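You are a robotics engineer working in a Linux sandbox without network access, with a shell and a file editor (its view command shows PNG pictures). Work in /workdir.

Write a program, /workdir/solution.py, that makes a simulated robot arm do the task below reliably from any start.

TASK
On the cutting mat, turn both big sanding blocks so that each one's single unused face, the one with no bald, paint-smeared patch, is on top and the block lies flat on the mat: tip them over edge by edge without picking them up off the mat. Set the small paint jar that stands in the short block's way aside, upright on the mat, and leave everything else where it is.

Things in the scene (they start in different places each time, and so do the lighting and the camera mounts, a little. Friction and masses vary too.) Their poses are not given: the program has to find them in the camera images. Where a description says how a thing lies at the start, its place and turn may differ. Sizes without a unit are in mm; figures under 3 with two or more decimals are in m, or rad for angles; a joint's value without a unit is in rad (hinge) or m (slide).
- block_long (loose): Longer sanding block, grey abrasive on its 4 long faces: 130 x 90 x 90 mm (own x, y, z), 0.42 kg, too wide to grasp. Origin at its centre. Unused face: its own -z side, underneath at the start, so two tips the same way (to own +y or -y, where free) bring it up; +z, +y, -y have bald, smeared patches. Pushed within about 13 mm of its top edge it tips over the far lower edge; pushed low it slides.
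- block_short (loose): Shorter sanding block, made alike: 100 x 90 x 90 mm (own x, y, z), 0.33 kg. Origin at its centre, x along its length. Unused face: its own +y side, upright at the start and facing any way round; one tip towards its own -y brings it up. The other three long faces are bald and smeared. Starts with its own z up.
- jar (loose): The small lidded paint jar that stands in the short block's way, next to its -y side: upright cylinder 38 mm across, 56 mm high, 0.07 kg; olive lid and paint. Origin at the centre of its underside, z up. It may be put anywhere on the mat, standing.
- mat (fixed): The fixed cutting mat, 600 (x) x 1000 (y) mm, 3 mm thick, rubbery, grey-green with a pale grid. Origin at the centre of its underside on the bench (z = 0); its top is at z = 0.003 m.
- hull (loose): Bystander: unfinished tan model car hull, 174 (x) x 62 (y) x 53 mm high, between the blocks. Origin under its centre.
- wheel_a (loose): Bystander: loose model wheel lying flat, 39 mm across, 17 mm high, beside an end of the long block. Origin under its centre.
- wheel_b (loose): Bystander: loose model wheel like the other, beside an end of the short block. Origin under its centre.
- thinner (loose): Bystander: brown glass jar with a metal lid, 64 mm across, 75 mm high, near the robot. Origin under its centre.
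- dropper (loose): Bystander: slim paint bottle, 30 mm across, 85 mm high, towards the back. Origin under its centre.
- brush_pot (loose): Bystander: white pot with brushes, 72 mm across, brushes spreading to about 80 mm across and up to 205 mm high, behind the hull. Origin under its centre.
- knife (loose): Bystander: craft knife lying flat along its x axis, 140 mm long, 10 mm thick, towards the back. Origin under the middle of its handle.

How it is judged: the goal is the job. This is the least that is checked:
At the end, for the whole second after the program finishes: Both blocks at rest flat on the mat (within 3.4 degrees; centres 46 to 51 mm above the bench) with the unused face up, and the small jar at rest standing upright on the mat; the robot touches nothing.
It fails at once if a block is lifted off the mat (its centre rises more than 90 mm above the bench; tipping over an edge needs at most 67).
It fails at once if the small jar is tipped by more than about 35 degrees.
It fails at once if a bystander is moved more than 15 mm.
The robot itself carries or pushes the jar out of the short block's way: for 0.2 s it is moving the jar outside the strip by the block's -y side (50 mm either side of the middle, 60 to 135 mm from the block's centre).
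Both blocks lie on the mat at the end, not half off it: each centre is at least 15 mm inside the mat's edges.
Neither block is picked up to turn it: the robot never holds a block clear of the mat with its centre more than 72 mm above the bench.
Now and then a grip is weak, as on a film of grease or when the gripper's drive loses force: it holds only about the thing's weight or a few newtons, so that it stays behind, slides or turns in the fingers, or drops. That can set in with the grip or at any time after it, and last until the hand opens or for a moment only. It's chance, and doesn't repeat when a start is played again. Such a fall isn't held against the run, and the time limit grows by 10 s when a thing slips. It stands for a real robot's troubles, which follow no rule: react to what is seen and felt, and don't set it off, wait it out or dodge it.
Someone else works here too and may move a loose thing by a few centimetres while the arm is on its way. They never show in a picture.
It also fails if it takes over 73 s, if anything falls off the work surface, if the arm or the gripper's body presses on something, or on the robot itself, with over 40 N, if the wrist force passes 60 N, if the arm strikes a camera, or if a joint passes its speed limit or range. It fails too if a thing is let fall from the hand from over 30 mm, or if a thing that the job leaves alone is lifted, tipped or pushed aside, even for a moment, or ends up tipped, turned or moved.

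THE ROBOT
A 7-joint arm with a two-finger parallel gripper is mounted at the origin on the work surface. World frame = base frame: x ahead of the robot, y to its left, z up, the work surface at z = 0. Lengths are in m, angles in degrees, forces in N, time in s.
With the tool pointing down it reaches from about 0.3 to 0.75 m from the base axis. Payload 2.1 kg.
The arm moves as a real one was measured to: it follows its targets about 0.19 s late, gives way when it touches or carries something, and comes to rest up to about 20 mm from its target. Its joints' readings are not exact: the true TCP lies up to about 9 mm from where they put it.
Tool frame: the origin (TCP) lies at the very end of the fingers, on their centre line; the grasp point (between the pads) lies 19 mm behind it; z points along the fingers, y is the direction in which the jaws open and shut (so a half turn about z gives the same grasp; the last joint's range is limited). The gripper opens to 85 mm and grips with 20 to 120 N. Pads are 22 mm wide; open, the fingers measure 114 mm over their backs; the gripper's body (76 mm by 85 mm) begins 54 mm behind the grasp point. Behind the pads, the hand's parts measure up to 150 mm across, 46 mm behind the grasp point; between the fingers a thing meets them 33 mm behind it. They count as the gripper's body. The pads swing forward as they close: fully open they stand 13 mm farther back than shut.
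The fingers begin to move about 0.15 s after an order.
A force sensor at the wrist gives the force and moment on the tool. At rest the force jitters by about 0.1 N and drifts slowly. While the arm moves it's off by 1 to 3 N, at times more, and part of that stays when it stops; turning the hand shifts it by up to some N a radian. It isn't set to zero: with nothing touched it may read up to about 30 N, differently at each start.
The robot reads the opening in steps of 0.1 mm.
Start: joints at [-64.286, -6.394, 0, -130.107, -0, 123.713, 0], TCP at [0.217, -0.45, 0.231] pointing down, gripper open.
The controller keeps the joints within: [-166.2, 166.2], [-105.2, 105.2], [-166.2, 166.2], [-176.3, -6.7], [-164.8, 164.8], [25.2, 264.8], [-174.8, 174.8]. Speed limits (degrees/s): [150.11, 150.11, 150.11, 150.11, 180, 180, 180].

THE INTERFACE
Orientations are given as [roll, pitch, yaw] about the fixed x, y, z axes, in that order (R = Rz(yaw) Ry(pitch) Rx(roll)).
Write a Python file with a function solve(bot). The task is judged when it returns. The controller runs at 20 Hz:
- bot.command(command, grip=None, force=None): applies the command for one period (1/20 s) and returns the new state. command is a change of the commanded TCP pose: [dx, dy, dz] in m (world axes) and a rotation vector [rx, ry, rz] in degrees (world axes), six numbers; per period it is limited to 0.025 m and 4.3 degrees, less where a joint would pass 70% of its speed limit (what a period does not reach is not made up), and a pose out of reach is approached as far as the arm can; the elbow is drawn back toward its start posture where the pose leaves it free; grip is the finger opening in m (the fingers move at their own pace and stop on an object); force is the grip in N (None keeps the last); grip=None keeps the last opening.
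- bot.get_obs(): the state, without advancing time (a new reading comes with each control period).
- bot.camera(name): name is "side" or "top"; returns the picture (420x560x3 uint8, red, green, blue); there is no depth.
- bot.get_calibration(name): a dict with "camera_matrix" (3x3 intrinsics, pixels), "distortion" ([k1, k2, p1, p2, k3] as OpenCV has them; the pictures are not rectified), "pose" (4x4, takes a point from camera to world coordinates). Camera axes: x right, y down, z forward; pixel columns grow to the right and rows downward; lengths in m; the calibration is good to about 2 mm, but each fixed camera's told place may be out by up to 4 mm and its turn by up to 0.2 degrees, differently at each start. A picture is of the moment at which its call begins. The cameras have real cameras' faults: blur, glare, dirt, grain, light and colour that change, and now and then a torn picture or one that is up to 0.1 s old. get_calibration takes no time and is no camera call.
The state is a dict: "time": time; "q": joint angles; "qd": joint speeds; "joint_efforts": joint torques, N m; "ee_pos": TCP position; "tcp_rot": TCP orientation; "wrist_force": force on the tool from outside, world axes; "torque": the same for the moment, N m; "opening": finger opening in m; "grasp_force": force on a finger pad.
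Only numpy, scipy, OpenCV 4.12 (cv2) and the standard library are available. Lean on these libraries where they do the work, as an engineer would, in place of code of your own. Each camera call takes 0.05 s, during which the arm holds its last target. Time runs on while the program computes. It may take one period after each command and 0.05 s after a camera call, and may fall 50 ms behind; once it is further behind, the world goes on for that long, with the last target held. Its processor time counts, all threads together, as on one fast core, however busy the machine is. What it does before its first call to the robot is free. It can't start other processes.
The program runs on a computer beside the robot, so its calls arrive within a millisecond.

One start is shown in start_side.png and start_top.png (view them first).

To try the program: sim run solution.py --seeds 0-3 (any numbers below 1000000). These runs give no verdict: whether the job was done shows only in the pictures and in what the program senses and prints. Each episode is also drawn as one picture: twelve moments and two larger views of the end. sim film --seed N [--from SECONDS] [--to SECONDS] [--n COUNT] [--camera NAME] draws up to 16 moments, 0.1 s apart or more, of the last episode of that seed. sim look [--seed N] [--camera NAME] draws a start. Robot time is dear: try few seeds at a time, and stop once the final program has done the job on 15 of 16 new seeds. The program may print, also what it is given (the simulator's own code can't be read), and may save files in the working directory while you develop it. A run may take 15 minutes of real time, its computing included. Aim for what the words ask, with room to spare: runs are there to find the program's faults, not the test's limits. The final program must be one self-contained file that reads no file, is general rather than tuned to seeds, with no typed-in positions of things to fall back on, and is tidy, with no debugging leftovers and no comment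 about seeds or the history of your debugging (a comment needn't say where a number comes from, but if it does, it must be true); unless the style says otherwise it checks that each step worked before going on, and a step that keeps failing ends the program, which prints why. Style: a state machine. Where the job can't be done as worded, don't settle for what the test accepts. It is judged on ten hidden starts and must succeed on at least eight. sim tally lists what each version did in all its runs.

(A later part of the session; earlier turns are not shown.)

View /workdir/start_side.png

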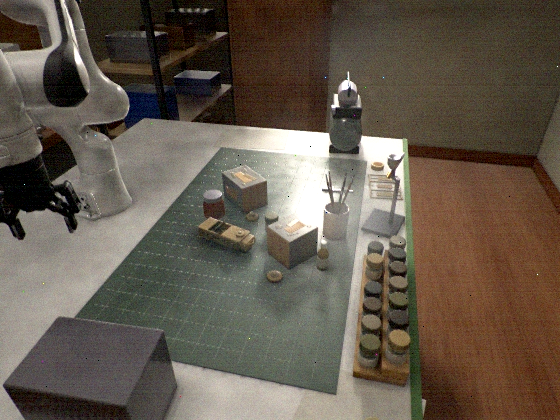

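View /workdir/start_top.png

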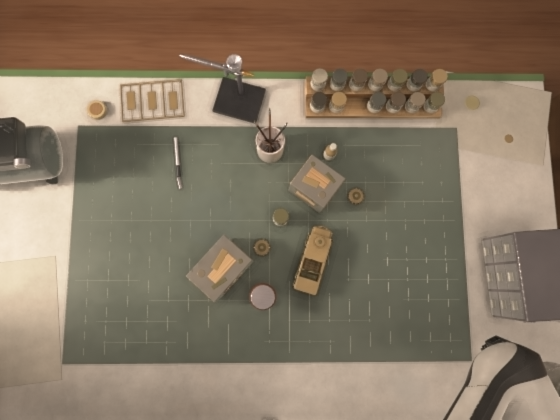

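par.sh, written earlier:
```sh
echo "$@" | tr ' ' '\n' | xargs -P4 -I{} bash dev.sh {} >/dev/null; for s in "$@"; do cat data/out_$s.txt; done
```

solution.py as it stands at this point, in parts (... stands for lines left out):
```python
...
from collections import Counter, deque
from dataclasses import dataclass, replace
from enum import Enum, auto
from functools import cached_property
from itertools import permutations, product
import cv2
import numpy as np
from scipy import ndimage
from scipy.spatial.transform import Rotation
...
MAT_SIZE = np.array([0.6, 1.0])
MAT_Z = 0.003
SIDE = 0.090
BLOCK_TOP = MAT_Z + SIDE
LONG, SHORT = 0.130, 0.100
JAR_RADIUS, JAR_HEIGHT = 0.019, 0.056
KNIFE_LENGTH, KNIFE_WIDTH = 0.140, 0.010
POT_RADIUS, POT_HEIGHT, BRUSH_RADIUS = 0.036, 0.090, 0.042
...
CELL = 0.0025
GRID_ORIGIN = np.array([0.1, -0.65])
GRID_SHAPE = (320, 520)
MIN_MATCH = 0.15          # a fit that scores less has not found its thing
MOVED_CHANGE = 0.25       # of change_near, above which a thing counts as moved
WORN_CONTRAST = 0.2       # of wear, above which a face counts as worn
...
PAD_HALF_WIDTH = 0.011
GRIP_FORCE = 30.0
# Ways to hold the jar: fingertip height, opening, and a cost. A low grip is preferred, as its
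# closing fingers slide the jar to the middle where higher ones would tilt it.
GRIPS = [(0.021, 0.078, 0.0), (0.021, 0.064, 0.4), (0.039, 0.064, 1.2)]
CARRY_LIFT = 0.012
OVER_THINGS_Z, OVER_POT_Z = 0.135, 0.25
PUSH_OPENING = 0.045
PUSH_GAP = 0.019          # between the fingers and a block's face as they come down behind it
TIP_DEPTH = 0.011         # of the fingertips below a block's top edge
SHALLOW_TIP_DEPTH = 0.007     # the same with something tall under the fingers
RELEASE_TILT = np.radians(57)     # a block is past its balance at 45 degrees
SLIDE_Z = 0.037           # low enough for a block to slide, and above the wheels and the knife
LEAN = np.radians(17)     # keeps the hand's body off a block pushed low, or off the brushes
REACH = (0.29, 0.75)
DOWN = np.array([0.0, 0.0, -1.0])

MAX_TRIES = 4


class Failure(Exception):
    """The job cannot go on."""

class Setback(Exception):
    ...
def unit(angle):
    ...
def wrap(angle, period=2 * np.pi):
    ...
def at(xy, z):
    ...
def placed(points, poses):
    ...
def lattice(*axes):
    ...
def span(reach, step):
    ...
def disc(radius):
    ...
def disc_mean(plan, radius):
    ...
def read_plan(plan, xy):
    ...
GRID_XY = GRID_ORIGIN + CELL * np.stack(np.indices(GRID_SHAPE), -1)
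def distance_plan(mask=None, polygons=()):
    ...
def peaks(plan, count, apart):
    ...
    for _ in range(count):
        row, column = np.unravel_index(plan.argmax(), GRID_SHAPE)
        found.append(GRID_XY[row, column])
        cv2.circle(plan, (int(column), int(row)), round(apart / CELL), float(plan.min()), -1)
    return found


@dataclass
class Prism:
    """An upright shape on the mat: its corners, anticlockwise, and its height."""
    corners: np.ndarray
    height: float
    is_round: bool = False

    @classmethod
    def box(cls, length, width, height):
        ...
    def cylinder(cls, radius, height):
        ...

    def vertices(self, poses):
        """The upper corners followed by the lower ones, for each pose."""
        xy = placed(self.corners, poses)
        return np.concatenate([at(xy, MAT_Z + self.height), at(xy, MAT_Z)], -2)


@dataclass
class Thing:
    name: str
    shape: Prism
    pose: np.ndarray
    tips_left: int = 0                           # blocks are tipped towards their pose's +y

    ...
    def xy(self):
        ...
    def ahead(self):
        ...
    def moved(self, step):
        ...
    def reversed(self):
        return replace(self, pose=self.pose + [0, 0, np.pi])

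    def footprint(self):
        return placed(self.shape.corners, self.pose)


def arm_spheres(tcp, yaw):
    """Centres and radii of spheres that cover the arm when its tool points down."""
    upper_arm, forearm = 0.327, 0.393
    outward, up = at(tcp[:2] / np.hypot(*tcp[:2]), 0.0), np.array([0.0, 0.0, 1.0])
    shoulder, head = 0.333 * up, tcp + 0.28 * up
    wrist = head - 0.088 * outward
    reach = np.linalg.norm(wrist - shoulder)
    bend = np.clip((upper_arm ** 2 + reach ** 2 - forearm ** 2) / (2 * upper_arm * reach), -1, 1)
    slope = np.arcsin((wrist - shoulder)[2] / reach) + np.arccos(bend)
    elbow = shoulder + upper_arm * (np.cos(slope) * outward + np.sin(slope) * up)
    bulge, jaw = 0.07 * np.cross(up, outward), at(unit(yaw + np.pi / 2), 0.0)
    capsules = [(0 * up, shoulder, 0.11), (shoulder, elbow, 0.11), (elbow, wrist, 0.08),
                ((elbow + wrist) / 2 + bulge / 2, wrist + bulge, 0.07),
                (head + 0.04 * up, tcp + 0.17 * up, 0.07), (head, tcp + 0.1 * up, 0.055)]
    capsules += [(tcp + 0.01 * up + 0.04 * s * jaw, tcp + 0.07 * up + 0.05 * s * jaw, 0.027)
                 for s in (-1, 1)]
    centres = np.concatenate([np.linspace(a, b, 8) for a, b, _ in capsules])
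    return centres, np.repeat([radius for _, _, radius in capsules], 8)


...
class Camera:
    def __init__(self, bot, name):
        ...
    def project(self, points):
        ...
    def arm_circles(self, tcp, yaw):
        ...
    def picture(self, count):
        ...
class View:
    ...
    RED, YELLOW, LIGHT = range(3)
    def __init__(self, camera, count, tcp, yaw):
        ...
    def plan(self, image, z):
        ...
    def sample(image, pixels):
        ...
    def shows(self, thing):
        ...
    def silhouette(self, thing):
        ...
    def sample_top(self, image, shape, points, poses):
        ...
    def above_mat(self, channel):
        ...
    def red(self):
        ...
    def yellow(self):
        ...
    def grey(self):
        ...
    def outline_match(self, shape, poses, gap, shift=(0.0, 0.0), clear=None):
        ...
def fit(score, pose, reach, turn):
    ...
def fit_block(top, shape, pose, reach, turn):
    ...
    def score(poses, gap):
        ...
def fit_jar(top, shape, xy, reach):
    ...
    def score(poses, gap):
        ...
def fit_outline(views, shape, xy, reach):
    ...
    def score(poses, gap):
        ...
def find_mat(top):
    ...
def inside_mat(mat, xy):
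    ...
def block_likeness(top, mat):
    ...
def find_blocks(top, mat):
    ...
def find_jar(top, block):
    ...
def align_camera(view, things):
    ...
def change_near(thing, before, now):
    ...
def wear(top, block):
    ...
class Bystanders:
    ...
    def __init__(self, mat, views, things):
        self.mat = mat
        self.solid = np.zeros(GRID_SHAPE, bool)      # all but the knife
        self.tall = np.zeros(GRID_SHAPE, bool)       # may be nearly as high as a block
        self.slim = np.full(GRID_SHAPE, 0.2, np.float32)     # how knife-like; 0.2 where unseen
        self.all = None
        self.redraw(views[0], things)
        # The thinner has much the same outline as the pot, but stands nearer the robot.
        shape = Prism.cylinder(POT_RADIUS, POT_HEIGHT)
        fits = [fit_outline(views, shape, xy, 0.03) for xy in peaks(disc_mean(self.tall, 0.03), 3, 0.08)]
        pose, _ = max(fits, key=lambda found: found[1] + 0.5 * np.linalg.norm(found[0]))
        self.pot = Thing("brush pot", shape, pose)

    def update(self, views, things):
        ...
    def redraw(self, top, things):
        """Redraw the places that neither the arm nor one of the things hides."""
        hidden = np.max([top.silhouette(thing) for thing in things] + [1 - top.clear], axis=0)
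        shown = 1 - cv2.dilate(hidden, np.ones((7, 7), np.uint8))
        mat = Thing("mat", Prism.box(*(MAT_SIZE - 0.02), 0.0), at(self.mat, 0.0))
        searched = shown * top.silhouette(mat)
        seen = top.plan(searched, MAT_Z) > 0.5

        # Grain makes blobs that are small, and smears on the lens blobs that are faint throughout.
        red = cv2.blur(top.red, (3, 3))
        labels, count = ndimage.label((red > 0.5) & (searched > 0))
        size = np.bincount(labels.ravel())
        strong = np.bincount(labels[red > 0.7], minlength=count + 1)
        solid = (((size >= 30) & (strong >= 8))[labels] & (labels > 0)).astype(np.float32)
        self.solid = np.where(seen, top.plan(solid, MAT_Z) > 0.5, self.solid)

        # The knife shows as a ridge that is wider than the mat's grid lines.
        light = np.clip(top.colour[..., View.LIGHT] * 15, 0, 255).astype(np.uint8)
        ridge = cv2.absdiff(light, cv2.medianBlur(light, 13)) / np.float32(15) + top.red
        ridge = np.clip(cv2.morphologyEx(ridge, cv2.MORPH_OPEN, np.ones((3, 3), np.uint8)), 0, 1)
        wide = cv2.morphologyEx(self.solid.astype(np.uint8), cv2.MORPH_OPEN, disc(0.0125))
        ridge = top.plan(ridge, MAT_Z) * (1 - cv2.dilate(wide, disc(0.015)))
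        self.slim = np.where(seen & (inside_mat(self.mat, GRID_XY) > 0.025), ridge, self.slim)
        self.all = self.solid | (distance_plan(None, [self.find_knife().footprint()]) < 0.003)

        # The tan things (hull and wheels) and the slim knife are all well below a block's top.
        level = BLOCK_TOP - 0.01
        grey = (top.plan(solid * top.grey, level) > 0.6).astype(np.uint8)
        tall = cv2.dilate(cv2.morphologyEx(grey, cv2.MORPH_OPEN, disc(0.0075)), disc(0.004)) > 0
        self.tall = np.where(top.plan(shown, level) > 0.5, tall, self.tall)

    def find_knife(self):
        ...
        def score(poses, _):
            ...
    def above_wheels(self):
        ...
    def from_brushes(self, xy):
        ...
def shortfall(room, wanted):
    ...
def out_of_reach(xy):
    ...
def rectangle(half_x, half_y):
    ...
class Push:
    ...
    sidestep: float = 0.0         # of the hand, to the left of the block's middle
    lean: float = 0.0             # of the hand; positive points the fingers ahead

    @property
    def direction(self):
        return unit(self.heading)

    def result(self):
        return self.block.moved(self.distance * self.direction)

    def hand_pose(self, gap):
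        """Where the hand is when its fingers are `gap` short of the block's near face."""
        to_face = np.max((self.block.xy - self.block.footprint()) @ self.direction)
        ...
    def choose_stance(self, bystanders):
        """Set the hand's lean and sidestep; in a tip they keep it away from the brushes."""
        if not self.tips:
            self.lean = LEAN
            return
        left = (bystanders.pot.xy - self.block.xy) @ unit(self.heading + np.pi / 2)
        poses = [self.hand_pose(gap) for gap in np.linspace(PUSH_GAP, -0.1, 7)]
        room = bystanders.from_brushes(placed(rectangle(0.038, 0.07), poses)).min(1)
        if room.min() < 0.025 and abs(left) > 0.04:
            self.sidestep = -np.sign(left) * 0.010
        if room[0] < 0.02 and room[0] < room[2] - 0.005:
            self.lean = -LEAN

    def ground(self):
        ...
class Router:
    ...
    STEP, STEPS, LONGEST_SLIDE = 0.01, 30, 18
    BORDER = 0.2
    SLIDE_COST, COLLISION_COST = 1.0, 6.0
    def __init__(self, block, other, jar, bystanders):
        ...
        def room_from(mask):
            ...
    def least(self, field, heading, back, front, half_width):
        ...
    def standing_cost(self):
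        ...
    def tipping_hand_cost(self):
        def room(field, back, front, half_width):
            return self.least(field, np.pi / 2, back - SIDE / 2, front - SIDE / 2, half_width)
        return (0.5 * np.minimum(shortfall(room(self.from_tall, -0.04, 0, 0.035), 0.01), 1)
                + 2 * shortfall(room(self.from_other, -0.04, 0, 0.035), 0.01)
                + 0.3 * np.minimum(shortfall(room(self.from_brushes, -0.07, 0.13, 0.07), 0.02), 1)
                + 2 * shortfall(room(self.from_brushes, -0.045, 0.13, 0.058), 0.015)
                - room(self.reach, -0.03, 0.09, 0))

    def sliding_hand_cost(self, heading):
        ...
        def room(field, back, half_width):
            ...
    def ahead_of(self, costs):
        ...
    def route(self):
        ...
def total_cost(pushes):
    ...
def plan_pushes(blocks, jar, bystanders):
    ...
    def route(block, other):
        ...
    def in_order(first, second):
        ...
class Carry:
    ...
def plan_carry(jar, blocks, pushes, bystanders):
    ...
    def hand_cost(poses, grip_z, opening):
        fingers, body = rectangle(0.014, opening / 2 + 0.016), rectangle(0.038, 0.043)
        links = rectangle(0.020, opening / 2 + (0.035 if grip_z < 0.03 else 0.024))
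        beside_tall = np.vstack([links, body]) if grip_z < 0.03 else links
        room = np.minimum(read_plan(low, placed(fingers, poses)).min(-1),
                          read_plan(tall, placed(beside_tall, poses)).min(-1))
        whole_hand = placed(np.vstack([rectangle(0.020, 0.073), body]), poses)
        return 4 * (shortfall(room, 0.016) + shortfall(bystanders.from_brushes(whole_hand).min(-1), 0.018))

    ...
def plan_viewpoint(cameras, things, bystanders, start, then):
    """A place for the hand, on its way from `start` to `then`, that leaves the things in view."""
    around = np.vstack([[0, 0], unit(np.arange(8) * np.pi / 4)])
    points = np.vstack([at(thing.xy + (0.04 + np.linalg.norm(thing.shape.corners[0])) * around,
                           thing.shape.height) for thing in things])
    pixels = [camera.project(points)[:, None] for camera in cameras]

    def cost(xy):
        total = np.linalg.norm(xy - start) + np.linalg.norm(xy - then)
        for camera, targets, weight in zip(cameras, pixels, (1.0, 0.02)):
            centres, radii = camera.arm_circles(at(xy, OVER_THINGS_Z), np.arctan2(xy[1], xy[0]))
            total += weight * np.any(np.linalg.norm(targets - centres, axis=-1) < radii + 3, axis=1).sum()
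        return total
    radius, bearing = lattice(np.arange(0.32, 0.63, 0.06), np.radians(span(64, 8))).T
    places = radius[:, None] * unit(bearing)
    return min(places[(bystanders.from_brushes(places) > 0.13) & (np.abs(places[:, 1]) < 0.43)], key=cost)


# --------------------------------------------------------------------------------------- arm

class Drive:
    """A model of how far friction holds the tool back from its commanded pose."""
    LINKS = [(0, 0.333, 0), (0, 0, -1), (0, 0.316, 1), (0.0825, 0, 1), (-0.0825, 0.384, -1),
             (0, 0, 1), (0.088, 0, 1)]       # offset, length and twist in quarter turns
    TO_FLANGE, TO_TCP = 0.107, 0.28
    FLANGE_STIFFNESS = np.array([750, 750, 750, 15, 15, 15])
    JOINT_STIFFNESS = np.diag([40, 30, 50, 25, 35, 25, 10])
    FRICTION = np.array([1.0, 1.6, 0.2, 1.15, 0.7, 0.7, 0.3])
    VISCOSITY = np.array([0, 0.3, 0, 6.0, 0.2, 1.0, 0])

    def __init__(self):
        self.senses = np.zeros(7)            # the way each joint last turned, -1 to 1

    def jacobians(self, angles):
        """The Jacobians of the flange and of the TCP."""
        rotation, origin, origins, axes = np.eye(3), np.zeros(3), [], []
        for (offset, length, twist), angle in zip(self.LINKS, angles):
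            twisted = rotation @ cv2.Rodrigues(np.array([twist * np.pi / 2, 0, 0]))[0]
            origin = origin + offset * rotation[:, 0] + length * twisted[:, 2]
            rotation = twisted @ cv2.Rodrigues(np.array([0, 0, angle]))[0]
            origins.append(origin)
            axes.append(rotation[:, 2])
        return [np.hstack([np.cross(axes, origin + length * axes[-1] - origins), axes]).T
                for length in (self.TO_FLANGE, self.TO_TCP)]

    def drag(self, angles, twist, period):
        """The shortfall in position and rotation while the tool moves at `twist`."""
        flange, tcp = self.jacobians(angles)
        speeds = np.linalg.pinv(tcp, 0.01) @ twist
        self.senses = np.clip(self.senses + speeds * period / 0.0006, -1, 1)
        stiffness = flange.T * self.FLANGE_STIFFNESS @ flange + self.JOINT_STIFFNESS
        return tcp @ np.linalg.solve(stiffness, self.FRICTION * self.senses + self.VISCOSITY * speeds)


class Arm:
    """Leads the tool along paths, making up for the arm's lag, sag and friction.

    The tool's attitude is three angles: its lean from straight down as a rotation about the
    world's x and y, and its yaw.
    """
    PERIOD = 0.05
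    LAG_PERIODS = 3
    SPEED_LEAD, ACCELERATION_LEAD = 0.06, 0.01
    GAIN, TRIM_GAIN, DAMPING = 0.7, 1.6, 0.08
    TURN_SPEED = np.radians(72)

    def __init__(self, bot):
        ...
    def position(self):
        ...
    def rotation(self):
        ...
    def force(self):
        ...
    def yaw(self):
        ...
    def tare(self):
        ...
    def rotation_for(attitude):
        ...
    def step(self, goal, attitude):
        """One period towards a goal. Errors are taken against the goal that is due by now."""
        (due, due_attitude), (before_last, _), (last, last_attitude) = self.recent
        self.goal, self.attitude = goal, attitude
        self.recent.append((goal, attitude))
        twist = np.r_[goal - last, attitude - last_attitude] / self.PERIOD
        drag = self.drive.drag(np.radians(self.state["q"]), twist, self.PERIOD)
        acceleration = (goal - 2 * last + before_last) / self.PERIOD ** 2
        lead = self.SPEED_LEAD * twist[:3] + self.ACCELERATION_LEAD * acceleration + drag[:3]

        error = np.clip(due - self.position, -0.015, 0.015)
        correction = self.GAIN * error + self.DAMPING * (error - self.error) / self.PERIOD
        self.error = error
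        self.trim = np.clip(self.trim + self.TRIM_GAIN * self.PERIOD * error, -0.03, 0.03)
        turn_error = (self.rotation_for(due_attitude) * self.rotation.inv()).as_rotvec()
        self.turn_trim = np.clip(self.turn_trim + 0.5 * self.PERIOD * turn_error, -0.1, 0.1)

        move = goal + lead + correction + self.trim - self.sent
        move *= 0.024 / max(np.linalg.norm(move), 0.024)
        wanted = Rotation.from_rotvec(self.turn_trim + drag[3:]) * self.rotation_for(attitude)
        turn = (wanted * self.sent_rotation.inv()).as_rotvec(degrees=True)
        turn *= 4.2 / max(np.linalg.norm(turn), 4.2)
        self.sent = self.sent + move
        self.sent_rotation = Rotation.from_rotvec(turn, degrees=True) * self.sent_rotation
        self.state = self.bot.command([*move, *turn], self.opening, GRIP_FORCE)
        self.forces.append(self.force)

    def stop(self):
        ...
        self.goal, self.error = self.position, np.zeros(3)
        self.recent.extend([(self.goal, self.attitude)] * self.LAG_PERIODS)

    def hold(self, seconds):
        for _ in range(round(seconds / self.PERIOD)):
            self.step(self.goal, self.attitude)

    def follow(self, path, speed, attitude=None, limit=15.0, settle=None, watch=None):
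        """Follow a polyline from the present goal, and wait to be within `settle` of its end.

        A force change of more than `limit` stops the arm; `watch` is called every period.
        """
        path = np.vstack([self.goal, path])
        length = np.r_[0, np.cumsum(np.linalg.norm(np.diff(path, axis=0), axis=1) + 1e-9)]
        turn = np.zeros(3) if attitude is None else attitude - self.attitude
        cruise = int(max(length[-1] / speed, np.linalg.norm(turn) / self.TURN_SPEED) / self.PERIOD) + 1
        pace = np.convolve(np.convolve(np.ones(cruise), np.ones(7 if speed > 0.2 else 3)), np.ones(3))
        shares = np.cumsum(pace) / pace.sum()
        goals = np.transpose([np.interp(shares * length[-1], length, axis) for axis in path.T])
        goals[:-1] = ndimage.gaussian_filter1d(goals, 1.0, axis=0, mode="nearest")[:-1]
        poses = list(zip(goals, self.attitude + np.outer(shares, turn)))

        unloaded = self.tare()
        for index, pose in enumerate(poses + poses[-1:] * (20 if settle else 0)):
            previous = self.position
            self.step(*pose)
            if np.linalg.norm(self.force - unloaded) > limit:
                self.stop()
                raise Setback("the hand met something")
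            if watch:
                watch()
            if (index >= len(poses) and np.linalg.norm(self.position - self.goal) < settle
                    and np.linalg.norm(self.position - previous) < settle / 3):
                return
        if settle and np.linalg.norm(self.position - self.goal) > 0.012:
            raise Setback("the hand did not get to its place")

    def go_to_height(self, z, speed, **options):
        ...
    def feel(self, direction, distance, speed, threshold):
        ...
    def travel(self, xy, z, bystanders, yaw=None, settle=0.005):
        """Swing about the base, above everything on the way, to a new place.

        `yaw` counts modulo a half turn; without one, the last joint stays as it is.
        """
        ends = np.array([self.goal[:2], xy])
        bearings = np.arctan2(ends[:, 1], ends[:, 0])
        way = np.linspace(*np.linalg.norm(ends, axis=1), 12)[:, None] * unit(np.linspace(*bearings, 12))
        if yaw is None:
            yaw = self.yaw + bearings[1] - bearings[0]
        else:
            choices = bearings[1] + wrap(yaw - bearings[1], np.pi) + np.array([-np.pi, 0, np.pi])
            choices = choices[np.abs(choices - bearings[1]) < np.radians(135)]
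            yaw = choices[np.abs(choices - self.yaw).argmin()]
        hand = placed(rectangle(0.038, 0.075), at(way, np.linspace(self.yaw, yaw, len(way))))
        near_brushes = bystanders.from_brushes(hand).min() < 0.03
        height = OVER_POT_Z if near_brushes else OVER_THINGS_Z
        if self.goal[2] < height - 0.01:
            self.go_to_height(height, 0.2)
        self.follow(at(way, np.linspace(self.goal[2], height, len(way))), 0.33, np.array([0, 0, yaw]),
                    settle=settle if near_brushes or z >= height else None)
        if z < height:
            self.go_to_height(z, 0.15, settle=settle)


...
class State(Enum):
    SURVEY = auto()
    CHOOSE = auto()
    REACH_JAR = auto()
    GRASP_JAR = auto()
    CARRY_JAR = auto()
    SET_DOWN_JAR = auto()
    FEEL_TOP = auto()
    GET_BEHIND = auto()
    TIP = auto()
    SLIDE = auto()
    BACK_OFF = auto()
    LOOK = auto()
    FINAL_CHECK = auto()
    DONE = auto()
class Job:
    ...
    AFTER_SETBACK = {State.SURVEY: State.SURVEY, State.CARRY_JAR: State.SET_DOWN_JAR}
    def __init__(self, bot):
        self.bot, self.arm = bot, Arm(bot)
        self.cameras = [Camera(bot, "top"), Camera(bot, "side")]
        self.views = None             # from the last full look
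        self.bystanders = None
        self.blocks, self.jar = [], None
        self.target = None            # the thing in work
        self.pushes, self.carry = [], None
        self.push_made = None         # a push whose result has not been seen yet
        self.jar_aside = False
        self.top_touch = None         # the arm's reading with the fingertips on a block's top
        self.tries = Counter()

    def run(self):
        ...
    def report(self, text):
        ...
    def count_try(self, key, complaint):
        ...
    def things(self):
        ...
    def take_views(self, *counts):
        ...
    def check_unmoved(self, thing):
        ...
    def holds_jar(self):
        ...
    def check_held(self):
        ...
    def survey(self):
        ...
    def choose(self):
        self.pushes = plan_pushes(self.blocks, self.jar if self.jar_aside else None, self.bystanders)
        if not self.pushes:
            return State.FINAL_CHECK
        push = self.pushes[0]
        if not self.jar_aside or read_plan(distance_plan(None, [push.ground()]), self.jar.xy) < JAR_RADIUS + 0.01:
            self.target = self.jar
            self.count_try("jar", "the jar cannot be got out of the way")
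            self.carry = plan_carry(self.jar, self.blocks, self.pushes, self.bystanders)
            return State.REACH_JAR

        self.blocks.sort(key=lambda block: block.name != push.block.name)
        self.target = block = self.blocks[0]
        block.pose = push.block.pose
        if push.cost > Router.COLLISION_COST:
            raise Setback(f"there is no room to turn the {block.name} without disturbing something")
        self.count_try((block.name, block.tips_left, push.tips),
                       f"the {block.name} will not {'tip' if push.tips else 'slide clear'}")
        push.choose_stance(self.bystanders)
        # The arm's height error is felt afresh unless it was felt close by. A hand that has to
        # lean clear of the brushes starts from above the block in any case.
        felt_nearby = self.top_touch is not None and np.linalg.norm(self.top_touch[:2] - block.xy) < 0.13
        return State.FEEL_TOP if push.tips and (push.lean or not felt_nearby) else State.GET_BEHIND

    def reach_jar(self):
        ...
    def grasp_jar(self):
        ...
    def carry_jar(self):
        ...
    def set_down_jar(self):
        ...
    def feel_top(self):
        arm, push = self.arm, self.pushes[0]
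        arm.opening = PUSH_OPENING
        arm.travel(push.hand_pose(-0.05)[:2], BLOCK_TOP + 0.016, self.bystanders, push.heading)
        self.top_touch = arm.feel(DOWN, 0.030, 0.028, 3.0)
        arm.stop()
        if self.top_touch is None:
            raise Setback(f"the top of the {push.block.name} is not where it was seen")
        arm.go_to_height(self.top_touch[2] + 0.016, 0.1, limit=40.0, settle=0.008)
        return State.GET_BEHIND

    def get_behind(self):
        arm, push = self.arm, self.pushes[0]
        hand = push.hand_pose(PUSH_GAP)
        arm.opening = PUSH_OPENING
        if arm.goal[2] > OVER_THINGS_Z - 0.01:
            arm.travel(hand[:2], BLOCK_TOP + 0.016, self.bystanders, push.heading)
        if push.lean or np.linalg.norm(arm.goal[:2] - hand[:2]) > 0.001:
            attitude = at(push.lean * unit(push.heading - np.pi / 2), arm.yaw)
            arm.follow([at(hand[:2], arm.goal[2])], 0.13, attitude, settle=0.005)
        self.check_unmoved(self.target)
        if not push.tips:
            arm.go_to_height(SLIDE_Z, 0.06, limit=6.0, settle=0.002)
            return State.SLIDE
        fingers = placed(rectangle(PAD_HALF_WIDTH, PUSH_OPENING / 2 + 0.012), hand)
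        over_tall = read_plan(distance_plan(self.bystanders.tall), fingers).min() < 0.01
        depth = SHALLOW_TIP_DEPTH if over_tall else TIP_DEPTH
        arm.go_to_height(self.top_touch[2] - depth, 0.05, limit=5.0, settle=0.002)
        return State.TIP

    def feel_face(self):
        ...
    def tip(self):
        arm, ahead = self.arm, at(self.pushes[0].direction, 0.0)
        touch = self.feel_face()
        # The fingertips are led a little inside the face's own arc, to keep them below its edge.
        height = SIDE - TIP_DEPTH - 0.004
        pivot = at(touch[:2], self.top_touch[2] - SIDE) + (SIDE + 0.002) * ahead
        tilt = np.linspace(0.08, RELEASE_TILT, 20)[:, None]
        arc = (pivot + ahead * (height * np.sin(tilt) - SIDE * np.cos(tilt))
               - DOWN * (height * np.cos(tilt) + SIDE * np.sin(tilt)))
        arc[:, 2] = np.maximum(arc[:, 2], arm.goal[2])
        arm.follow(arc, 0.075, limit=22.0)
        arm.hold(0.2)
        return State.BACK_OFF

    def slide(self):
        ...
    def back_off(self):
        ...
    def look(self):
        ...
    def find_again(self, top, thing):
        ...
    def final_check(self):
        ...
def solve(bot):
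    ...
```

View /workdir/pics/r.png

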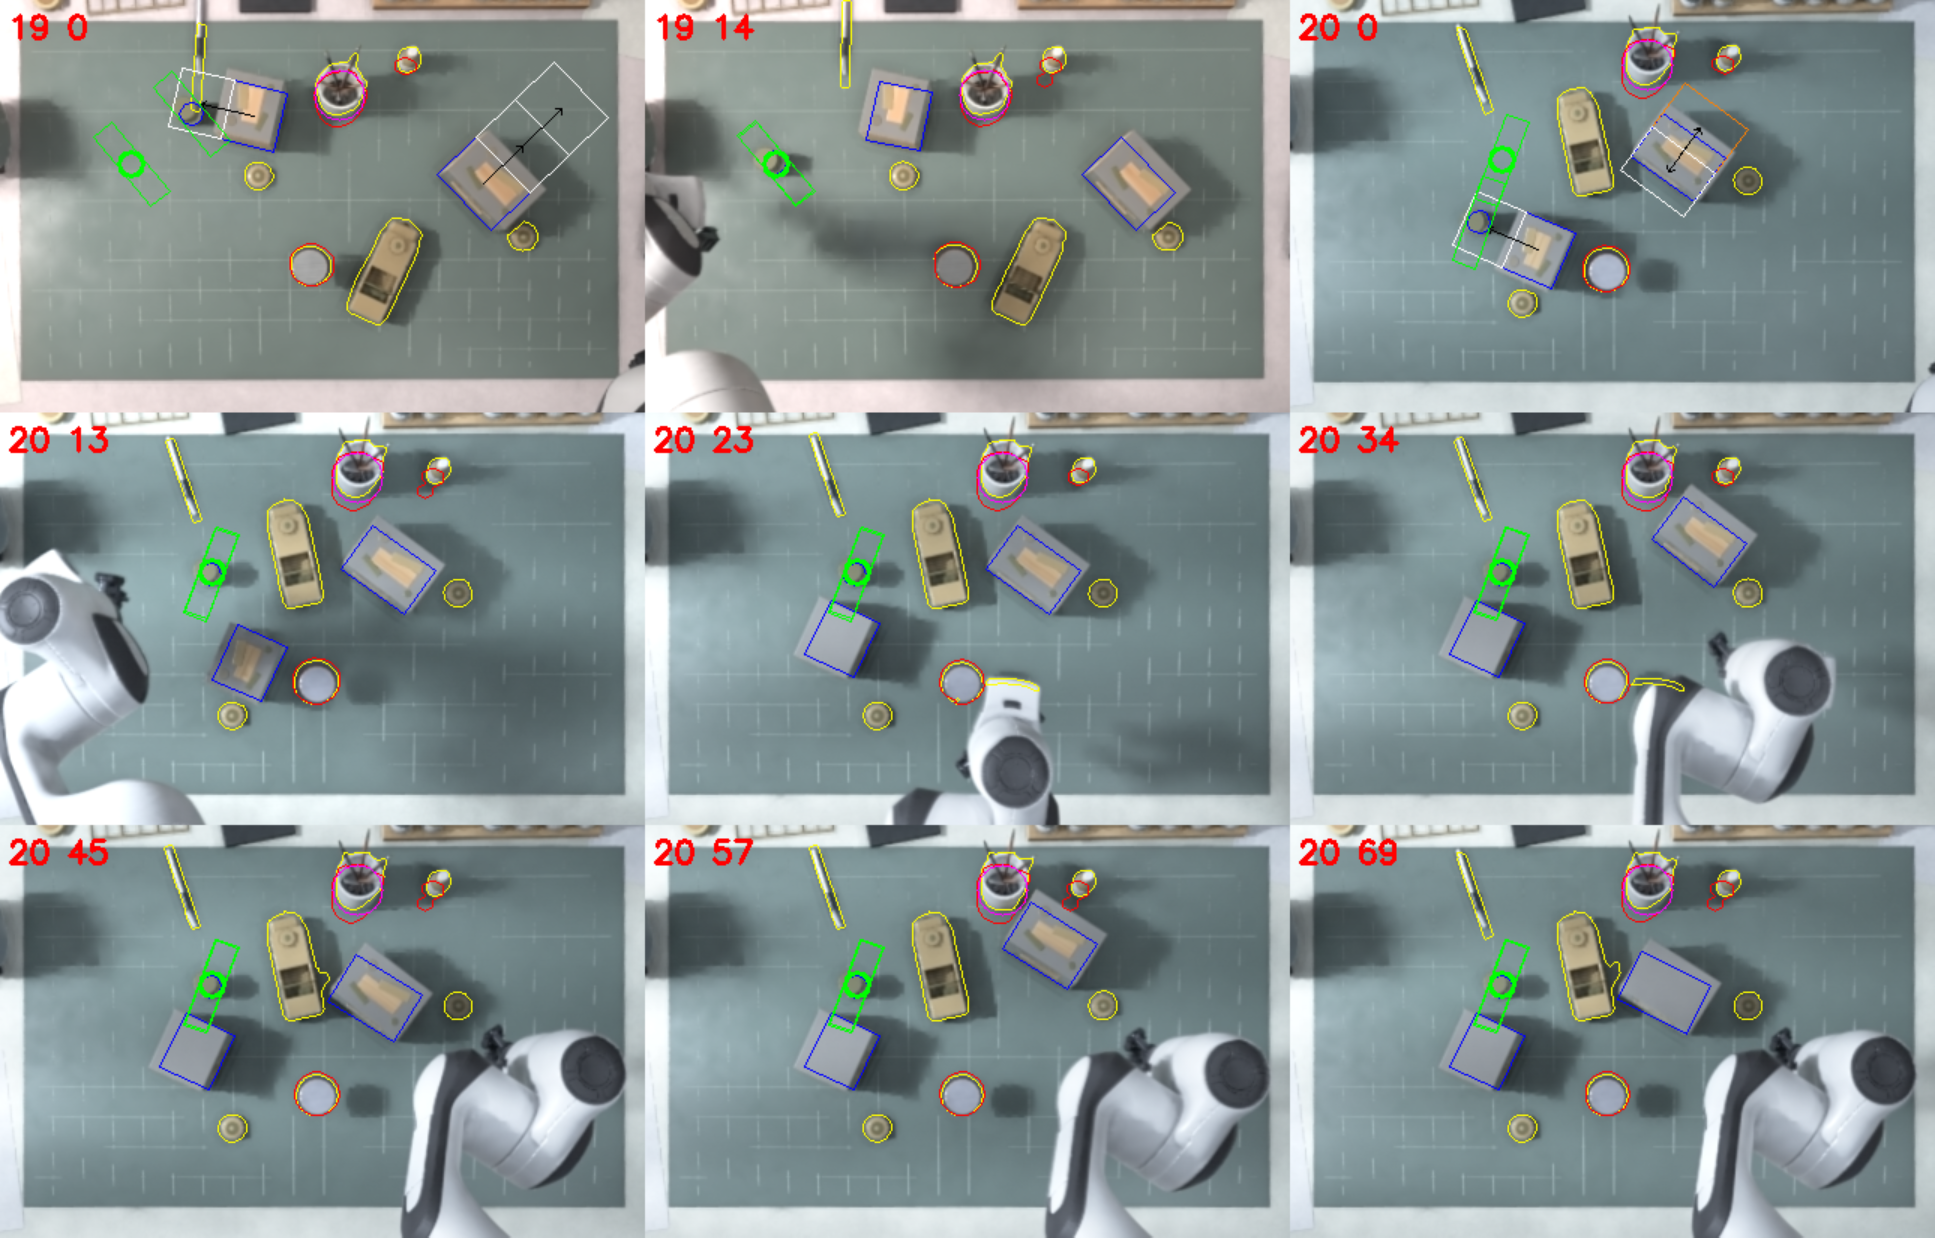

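```bash
cd /workdir; python3 - <<'E'
exec(open('ed.py').read())
rep('''        self.slim = np.full(GRID_SHAPE, 0.2, np.float32)     # how knife-like; 0.2 where unseen
''','''        # How knife-like each place is. Part of the knife may lie unseen beyond the mat's border.
        self.border = inside_mat(mat, GRID_XY) < 0.025
        self.slim = np.float32(0.2) * self.border
''')
rep("seen & (inside_mat(self.mat, GRID_XY) > 0.025)","seen & ~self.border")
between('def arm_spheres','    bulge, jaw','''def wrist_and_elbow(head):
    """Where the arm's wrist and elbow are, given the top of its last link (..., 3)."""
    upper_arm, forearm = 0.327, 0.393
    outward = at(head[..., :2] / np.linalg.norm(head[..., :2], axis=-1, keepdims=True), 0.0)
    wrist = head - 0.088 * outward
    reach = np.linalg.norm(wrist - SHOULDER, axis=-1, keepdims=True)
    bend = np.clip((upper_arm ** 2 + reach ** 2 - forearm ** 2) / (2 * upper_arm * reach), -1, 1)
    slope = np.arcsin((wrist - SHOULDER)[..., 2:] / reach) + np.arccos(bend)
    return wrist, SHOULDER + upper_arm * (np.cos(slope) * outward + np.sin(slope) * UP)


def arm_spheres(tcp, yaw):
    """Centres and radii of spheres that cover the arm when its tool points down."""
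    head = tcp + TOOL_LENGTH * UP
    wrist, elbow = wrist_and_elbow(head)
''')
between('    bulge, jaw','    centres = np.conc','''    bulge, jaw = 0.8 * np.cross(UP, head - wrist), at(unit(yaw + np.pi / 2), 0.0)
    capsules = [(np.zeros(3), SHOULDER, 0.11), (SHOULDER, elbow, 0.11), (elbow, wrist, 0.08),
                ((elbow + wrist + bulge) / 2, wrist + bulge, 0.07), (head + 0.04 * UP, head, 0.07),
                (tcp + 0.21 * UP, tcp + 0.19 * UP, 0.1), (head, tcp + 0.1 * UP, 0.055)]
    capsules += [(tcp + 0.01 * UP + 0.04 * s * jaw, tcp + 0.07 * UP + 0.05 * s * jaw, 0.027)
                 for s in (-1, 1)]
''')
rep('''REACH = (0.29, 0.75)
DOWN = np.array([0.0, 0.0, -1.0])
''','''
# The arm.
UP = np.array([0.0, 0.0, 1.0])
SHOULDER = 0.333 * UP
TOOL_LENGTH = 0.28        # from the sixth joint's axis to the TCP
REACH = (0.29, 0.75)
''')
s=s.replace("feel(DOWN","feel(-UP").replace("- DOWN * (","+ UP * (")
rep("    TO_FLANGE, TO_TCP = 0.107, 0.28\n","    TO_FLANGE = 0.107\n")
rep("(self.TO_FLANGE, self.TO_TCP)","(self.TO_FLANGE, TOOL_LENGTH)")
rep('''"""A model of how far friction holds the tool back from its commanded pose."""''','''"""A model of the joints: how fast they may go, and how far friction holds the tool back."""''')
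rep('''
    def __init__(self):
        self.senses''','''    TOP_SPEEDS = 0.58 * np.radians([150, 150, 150, 150, 180, 180, 180])

    def __init__(self):
        self.senses''')
between('''    def drag(self''','''class Arm:''','''    def set_angles(self, angles):
        flange, self.jacobian = self.jacobians(angles)
        self.inverse = np.linalg.pinv(self.jacobian, 0.01)
        self.stiffness = flange.T * self.FLANGE_STIFFNESS @ flange + self.JOINT_STIFFNESS

    def drag(self, twist, period):
        """The shortfall in position and rotation while the tool moves at `twist`."""
        speeds = self.inverse @ twist
        self.senses = np.clip(self.senses + speeds * period / 0.0006, -1, 1)
        torques = self.FRICTION * self.senses + self.VISCOSITY * speeds
        return self.jacobian @ np.linalg.solve(self.stiffness, torques)

    def limited(self, change, period):
        """A change of pose, shortened to what the controller will carry out in full."""
        excess = max(np.linalg.norm(change[:3]) / 0.0245, np.linalg.norm(change[3:]) / np.radians(4.25),
                     np.max(np.abs(self.inverse @ change) / (self.TOP_SPEEDS * period)))
        return change / max(excess, 1)


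''')
rep('''        self.senses = np.zeros(7)            # the way each joint last turned, -1 to 1
''','''        self.senses = np.zeros(7)            # the way each joint last turned, -1 to 1
        self.jacobian = self.inverse = self.stiffness = None
''')
rep('''        drag = self.drive.drag(np.radians(self.state["q"]), twist, self.PERIOD)
''','''        self.drive.set_angles(np.radians(self.state["q"]))
        drag = self.drive.drag(twist, self.PERIOD)
''')
rep("self.PERIOD * error, -0.03, 0.03)","self.PERIOD * error, -0.08, 0.08)")
rep("0.5 * self.PERIOD * turn_error, -0.1, 0.1)","0.7 * self.PERIOD * turn_error, -0.2, 0.2)")
between('''        move = goal + lead''','''        self.forces.append''','''        wanted = Rotation.from_rotvec(self.turn_trim + drag[3:]) * self.rotation_for(attitude)
        change = np.r_[goal + lead + correction + self.trim - self.sent,
                       (wanted * self.sent_rotation.inv()).as_rotvec()]
        move, turn = np.split(self.drive.limited(change, self.PERIOD), 2)
        self.sent, self.sent_rotation = self.sent + move, Rotation.from_rotvec(turn) * self.sent_rotation
        self.state = self.bot.command([*move, *np.degrees(turn)], self.opening, GRIP_FORCE)
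''')
rep("    TURN_SPEED = np.radians(72)\n","    TURN_SPEED, ELBOW_SPEED = np.radians(72), np.radians(55)\n")
between('''    def follow(self''','''        unloaded = self.tare()
        for index''','''    def schedule(self, path, speed, attitude):
        """Goal and attitude for each period along a polyline that starts at the present goal."""
        path = np.vstack([self.goal, path])
        length = np.r_[0, np.cumsum(np.linalg.norm(np.diff(path, axis=0), axis=1) + 1e-9)]

        def poses_at(shares):
            goals = np.transpose([np.interp(shares * length[-1], length, axis) for axis in path.T])
            return goals, self.attitude + np.outer(shares, attitude - self.attitude)

        # Near full stretch the elbow, not the tool, sets the pace.
        shares = np.linspace(0, 1, 30)
        goals, attitudes = poses_at(shares)
        wrist, elbow = wrist_and_elbow(goals + Rotation.from_rotvec(attitudes * [1, 1, 0]).apply(TOOL_LENGTH * UP))
        bend = np.arctan2(np.linalg.norm(np.cross(elbow - SHOULDER, wrist - elbow), axis=1),
                          np.sum((elbow - SHOULDER) * (wrist - elbow), axis=1))
        piece = max(length[-1] / speed, np.linalg.norm(attitude - self.attitude) / self.TURN_SPEED) * shares[1]
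        times = np.r_[0, np.cumsum(np.maximum(piece, np.abs(np.diff(bend)) / self.ELBOW_SPEED))]

        pace = np.ones(int(times[-1] / self.PERIOD) + 1)
        for ramp in (7 if speed > 0.2 else 3, 3):
            pace = np.convolve(pace, np.ones(ramp))
        goals, attitudes = poses_at(np.interp(np.cumsum(pace) / pace.sum() * times[-1], times, shares))
        goals[:-1] = ndimage.gaussian_filter1d(goals, 1.0, axis=0, mode="nearest")[:-1]
        return list(zip(goals, attitudes))

    def follow(self, path, speed, attitude=None, limit=15.0, settle=None, watch=None):
        """Follow a polyline from the present goal, and wait to be within `settle` of its end.

        A force change of more than `limit` stops the arm; `watch` is called every period.
        """
        poses = self.schedule(path, speed, self.attitude if attitude is None else attitude)
''')
rep('''        way = np.linspace(*np.linalg.norm(ends, axis=1), 12)[:, None] * unit(np.linspace(*bearings, 12))
''','')
between('''        hand = placed(rectangle(0.038, 0.075), at(way''','''        if self.goal[2] < height - 0.01''','''
        # The way bends inwards to pass the brushes, and failing that goes over them.
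        for inwards, height in ((0, OVER_THINGS_Z), (0.05, OVER_THINGS_Z), (0.1, OVER_THINGS_Z), (0, OVER_POT_Z)):
            radii = np.linspace(*np.linalg.norm(ends, axis=1), 15) - inwards * np.sin(np.linspace(0, np.pi, 15))
            way = radii[:, None] * unit(np.linspace(*bearings, len(radii)))
            hand = placed(HAND_OUTLINE, at(way, np.linspace(self.yaw, yaw, len(way))))
            room = bystanders.from_brushes(hand).min(1)
            if room.min() >= min(0.03, room[0] - 0.002, room[-1] - 0.002):
                break
''')
rep("settle=settle if near_brushes or z >= height else None)","settle=None if z < height == OVER_THINGS_Z else settle)")
rep('''@dataclass
class Push:''','''HAND_OUTLINE = np.vstack([rectangle(0.020, 0.073), rectangle(0.038, 0.043)])     # links and body


def tipping_opening(block):
    """Fingers set wide on a block's face keep it from swivelling."""
    return 0.048 + 0.8 * (2 * block.shape.corners[0, 0] - SHORT)


@dataclass
class Push:''')
rep("placed(np.vstack([rectangle(0.020, 0.073), body]), poses)","placed(HAND_OUTLINE, poses)")
rep("placed(rectangle(0.038, 0.07), poses)","placed(HAND_OUTLINE, poses)")
rep("self.sidestep = -np.sign(left) * 0.010","self.sidestep = -np.sign(left) * 0.008")
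rep("if room.min() < 0.025 and","if room.min() < 0.02 and")
rep('''    def result(self):''','''    @property
    def opening(self):
        return tipping_opening(self.block) if self.tips else SLIDE_OPENING

    def result(self):''')
rep("PUSH_OPENING = 0.045\n","")
rep("SLIDE_Z = 0.037 ","SLIDE_OPENING = 0.045\nSLIDE_Z = 0.037 ")
rep("rectangle(PAD_HALF_WIDTH, PUSH_OPENING / 2 + 0.012)","rectangle(PAD_HALF_WIDTH, push.opening / 2 + 0.012)")
s=s.replace("arm.opening = PUSH_OPENING","arm.opening = push.opening")
rep('''        return (0.5 * np.minimum(shortfall(room(self.from_tall, -0.04, 0, 0.035), 0.01), 1)
                + 2 * shortfall(room(self.from_other, -0.04, 0, 0.035), 0.01)
''','''        fingers = tipping_opening(self.block) / 2 + 0.012
        return (0.5 * np.minimum(shortfall(room(self.from_tall, -0.04, 0, fingers), 0.01), 1)
                + 2 * shortfall(room(self.from_other, -0.04, 0, fingers), 0.01)
''')
rep('''        self.blocks.sort(key''','''        if push.block.name != self.blocks[0].name:
            self.top_touch = None
        self.blocks.sort(key''')
rep("with the fingertips on a block's top","with the fingertips on the target block's top")
save()
E
python3 off.py 0 | grep -E 'S[0-9]|:[1-9]|Err|line'; time bash par.sh 19 34 25 2
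```

```text
5 1.45 0.57 sS20:1.1 sT:0.0 lT:0.0 lT:0.0 jar 0.39 0.021 0.078 0.012
10 1.27 0.55 sT:0.0 lS70:1.6 lT:0.3 lS90:1.7 lT:0.3 jar 0.47 0.021 0.078 0.012
18 1.27 0.53 sT:0.4 lS60:1.1 lT:0.1 lT:0.0 jar 0.44 0.021 0.078 0.012
19 1.32 0.61 sS20:2.7 sT:2.1 lT:0.0 lT:0.0 jar 0.47 0.021 0.064 0.012
seed 19: ran (58.53 s, 1.78 s of it while the program computed)
  peaks (forces smoothed over 0.04 s; joint_speed as a share of its limit): {'wrist_N': 10.68, 'joint_speed': 0.54}
  printed:
             plan_pushes sS20:2.7 sT:0.8 lT:0.0 lT:0.0
             change_near jar 0.19
             feel down z=22.7 open 37.2
             plan_pushes sS30:12.6 sT:1.5 lT:0.0 lT:0.0
     14.3 s  CHOOSE: there is no room to turn the short block without disturbing something
             plan_pushes sS20:2.9 sT:2.6 lT:0.0 lT:0.0
             change_near short block 0.10
             feel ahead err=-1.1 open 45.0
     27.4 s  the short block slid 22 mm
             moved short block ahead 0 side -22 turn 0.0 [ 0.621  0.117 -0.217]
             plan_pushes sT:4.5 lT:0.0 lT:0.0
             feel down z=92.2 open 48.0
             change_near short block 0.07
             feel ahead err=-13.6 open 48.0
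     37.5 s  the short block went over
             moved short block ahead 92 side -2 turn -0.7 [ 0.641  0.207 -0.229]
             plan_pushes lT:0.0 lT:0.0
             feel down z=86.6 open 72.0
             change_near long block 0.05
             feel ahead err=5.0 open 72.0
     48.7 s  the long block went over
             moved long block ahead 89 side -0 turn -0.7 [ 0.591 -0.335  3.897]
             plan_pushes lT:0.0
             change_near long block 0.07
             feel ahead err=6.3 open 72.0
     57.1 s  the long block went over
             moved long block ahead 91 side -0 turn 0.0 [ 0.654 -0.401  3.897]
             plan_pushes 
             wear long block 0.01
             wear short block 0.00
     57.2 s  both unused faces are up and the jar stands aside
    survey@0.0 reach_j@1.1 grasp_j@7.7 carry_j@8.7 set_dow@10.7 back_of@11.4 look@12.9 back_of@14.3 look@14.6 get_beh@15.8 slide@21.8 back_of@24.2 look@25.4 feel_to@27.6 get_beh@30.8 tip@32.8 back_of@35.1 look@35.5 feel_to@37.7 get_beh@41.7 tip@43.6 back_of@46.7 look@47.1 get_beh@48.8 tip@51.7 back_of@54.9 look@55.2 final_c@57.2
seed 19 drawn, picture: /workdir/pics/film_71_19.png
1 run
seed 34: ran (27.14 s, 1.34 s of it while the program computed)
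  peaks (forces smoothed over 0.04 s; joint_speed as a share of its limit): {'wrist_N': 10.25, 'joint_speed': 0.39}
  printed:
             plan_pushes sT:0.1 lT:0.0 lT:0.0
             change_near jar 0.12
      5.1 s  REACH_JAR: the hand met something
             plan_pushes sT:0.0 lT:0.0 lT:0.0
             change_near jar 0.10
     11.1 s  REACH_JAR: the hand met something
             plan_pushes sT:0.1 lT:0.0 lT:0.0
             change_near jar 0.11
     17.1 s  REACH_JAR: the hand met something
             plan_pushes sT:0.1 lT:0.0 lT:0.0
             change_near jar 0.09
     23.0 s  REACH_JAR: the hand met something
             plan_pushes sT:0.1 lT:0.0 lT:0.0
    Stopped: the jar cannot be got out of the way
    survey@0.0 reach_j@1.1 back_of@5.1 look@6.0 reach_j@7.9 back_of@11.1 look@11.9 reach_j@13.9 back_of@17.1 look@17.9 reach_j@19.9 back_of@23.0 look@23.9
seed 34 drawn, picture: /workdir/pics/film_70_34.png
1 run
seed 25: ran (43.62 s, 1.27 s of it while the program computed)
  peaks (forces smoothed over 0.04 s; joint_speed as a share of its limit): {'wrist_N': 11.55, 'joint_speed': 0.31}
  printed:
             plan_pushes sT:0.3 lT:0.0 lT:0.0
             change_near jar 0.13
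             feel down z=19.3 open 37.2
             moved jar ahead 3 side 4 turn 0.0 [ 0.466 -0.208  0.   ]
             plan_pushes sT:0.8 lT:0.0 lT:0.0
             feel down z=91.7 open 48.0
             change_near short block 0.13
             feel ahead err=-5.8 open 48.0
     23.2 s  the short block went over
             moved short block ahead 97 side -0 turn -1.3 [ 0.54  -0.11   1.464]
             plan_pushes lT:0.0 lT:0.0
             feel down z=85.4 open 72.0
             change_near long block 0.07
             feel ahead err=4.9 open 72.0
     34.2 s  the long block went over
             moved long block ahead 88 side -1 turn -1.3 [ 0.467  0.214 -1.536]
             plan_pushes lT:0.0
             change_near long block 0.09
             feel ahead err=5.4 open 72.0
     42.2 s  the long block went over
             moved long block ahead 93 side -1 turn -1.3 [ 0.56   0.216 -1.559]
             plan_pushes 
             wear long block 0.02
             wear short block 0.02
     42.3 s  both unused faces are up and the jar stands aside
    survey@0.0 reach_j@1.1 grasp_j@5.4 carry_j@6.4 set_dow@8.4 back_of@9.1 look@10.6 feel_to@12.2 get_beh@15.5 tip@18.3 back_of@21.0 look@21.3 feel_to@23.3 get_beh@26.6 tip@29.2 back_of@32.3 look@32.7 get_beh@34.4 tip@37.2 back_of@40.3 look@40.7 final_c@42.3
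seed 25 drawn, picture: /workdir/pics/film_68_25.png
1 run
seed 2: ran (42.86 s, 1.26 s of it while the program computed)
  peaks (forces smoothed over 0.04 s; joint_speed as a share of its limit): {'wrist_N': 9.82, 'joint_speed': 0.38}
  printed:
             plan_pushes sT:0.0 lT:0.0 lT:0.0
             change_near jar 0.08
             feel down z=19.8 open 37.4
             moved jar ahead 4 side -1 turn 0.0 [ 0.45  -0.211  0.   ]
             plan_pushes sT:0.0 lT:0.0 lT:0.0
             feel down z=91.4 open 48.0
             change_near short block 0.09
             feel ahead err=7.1 open 48.0
     23.5 s  the short block went over
             moved short block ahead 89 side 1 turn 0.0 [ 0.427 -0.091  2.135]
             plan_pushes lT:0.0 lT:0.0
             feel down z=85.5 open 72.0
             change_near long block 0.04
             feel ahead err=-3.8 open 72.0
     33.5 s  the long block went over
             moved long block ahead 90 side -1 turn -0.7 [0.424 0.304 0.541]
             plan_pushes lT:0.0
             change_near long block 0.06
             feel ahead err=-4.3 open 72.0
     41.5 s  the long block went over
             moved long block ahead 93 side -1 turn -1.3 [0.377 0.385 0.518]
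             plan_pushes 
             wear long block 0.02
             wear short block 0.04
     41.6 s  both unused faces are up and the jar stands aside
    survey@0.0 reach_j@1.1 grasp_j@6.0 carry_j@7.2 set_dow@9.1 back_of@9.8 look@11.3 feel_to@13.0 get_beh@15.8 tip@17.9 back_of@21.0 look@21.4 feel_to@23.6 get_beh@26.8 tip@28.7 back_of@31.5 look@31.9 get_beh@33.6 tip@36.6 back_of@39.4 look@39.8 final_c@41.6
seed 2 drawn, picture: /workdir/pics/film_69_2.png
1 run

real	4m18.760s
user	0m0.390s
sys	0m0.290s
```

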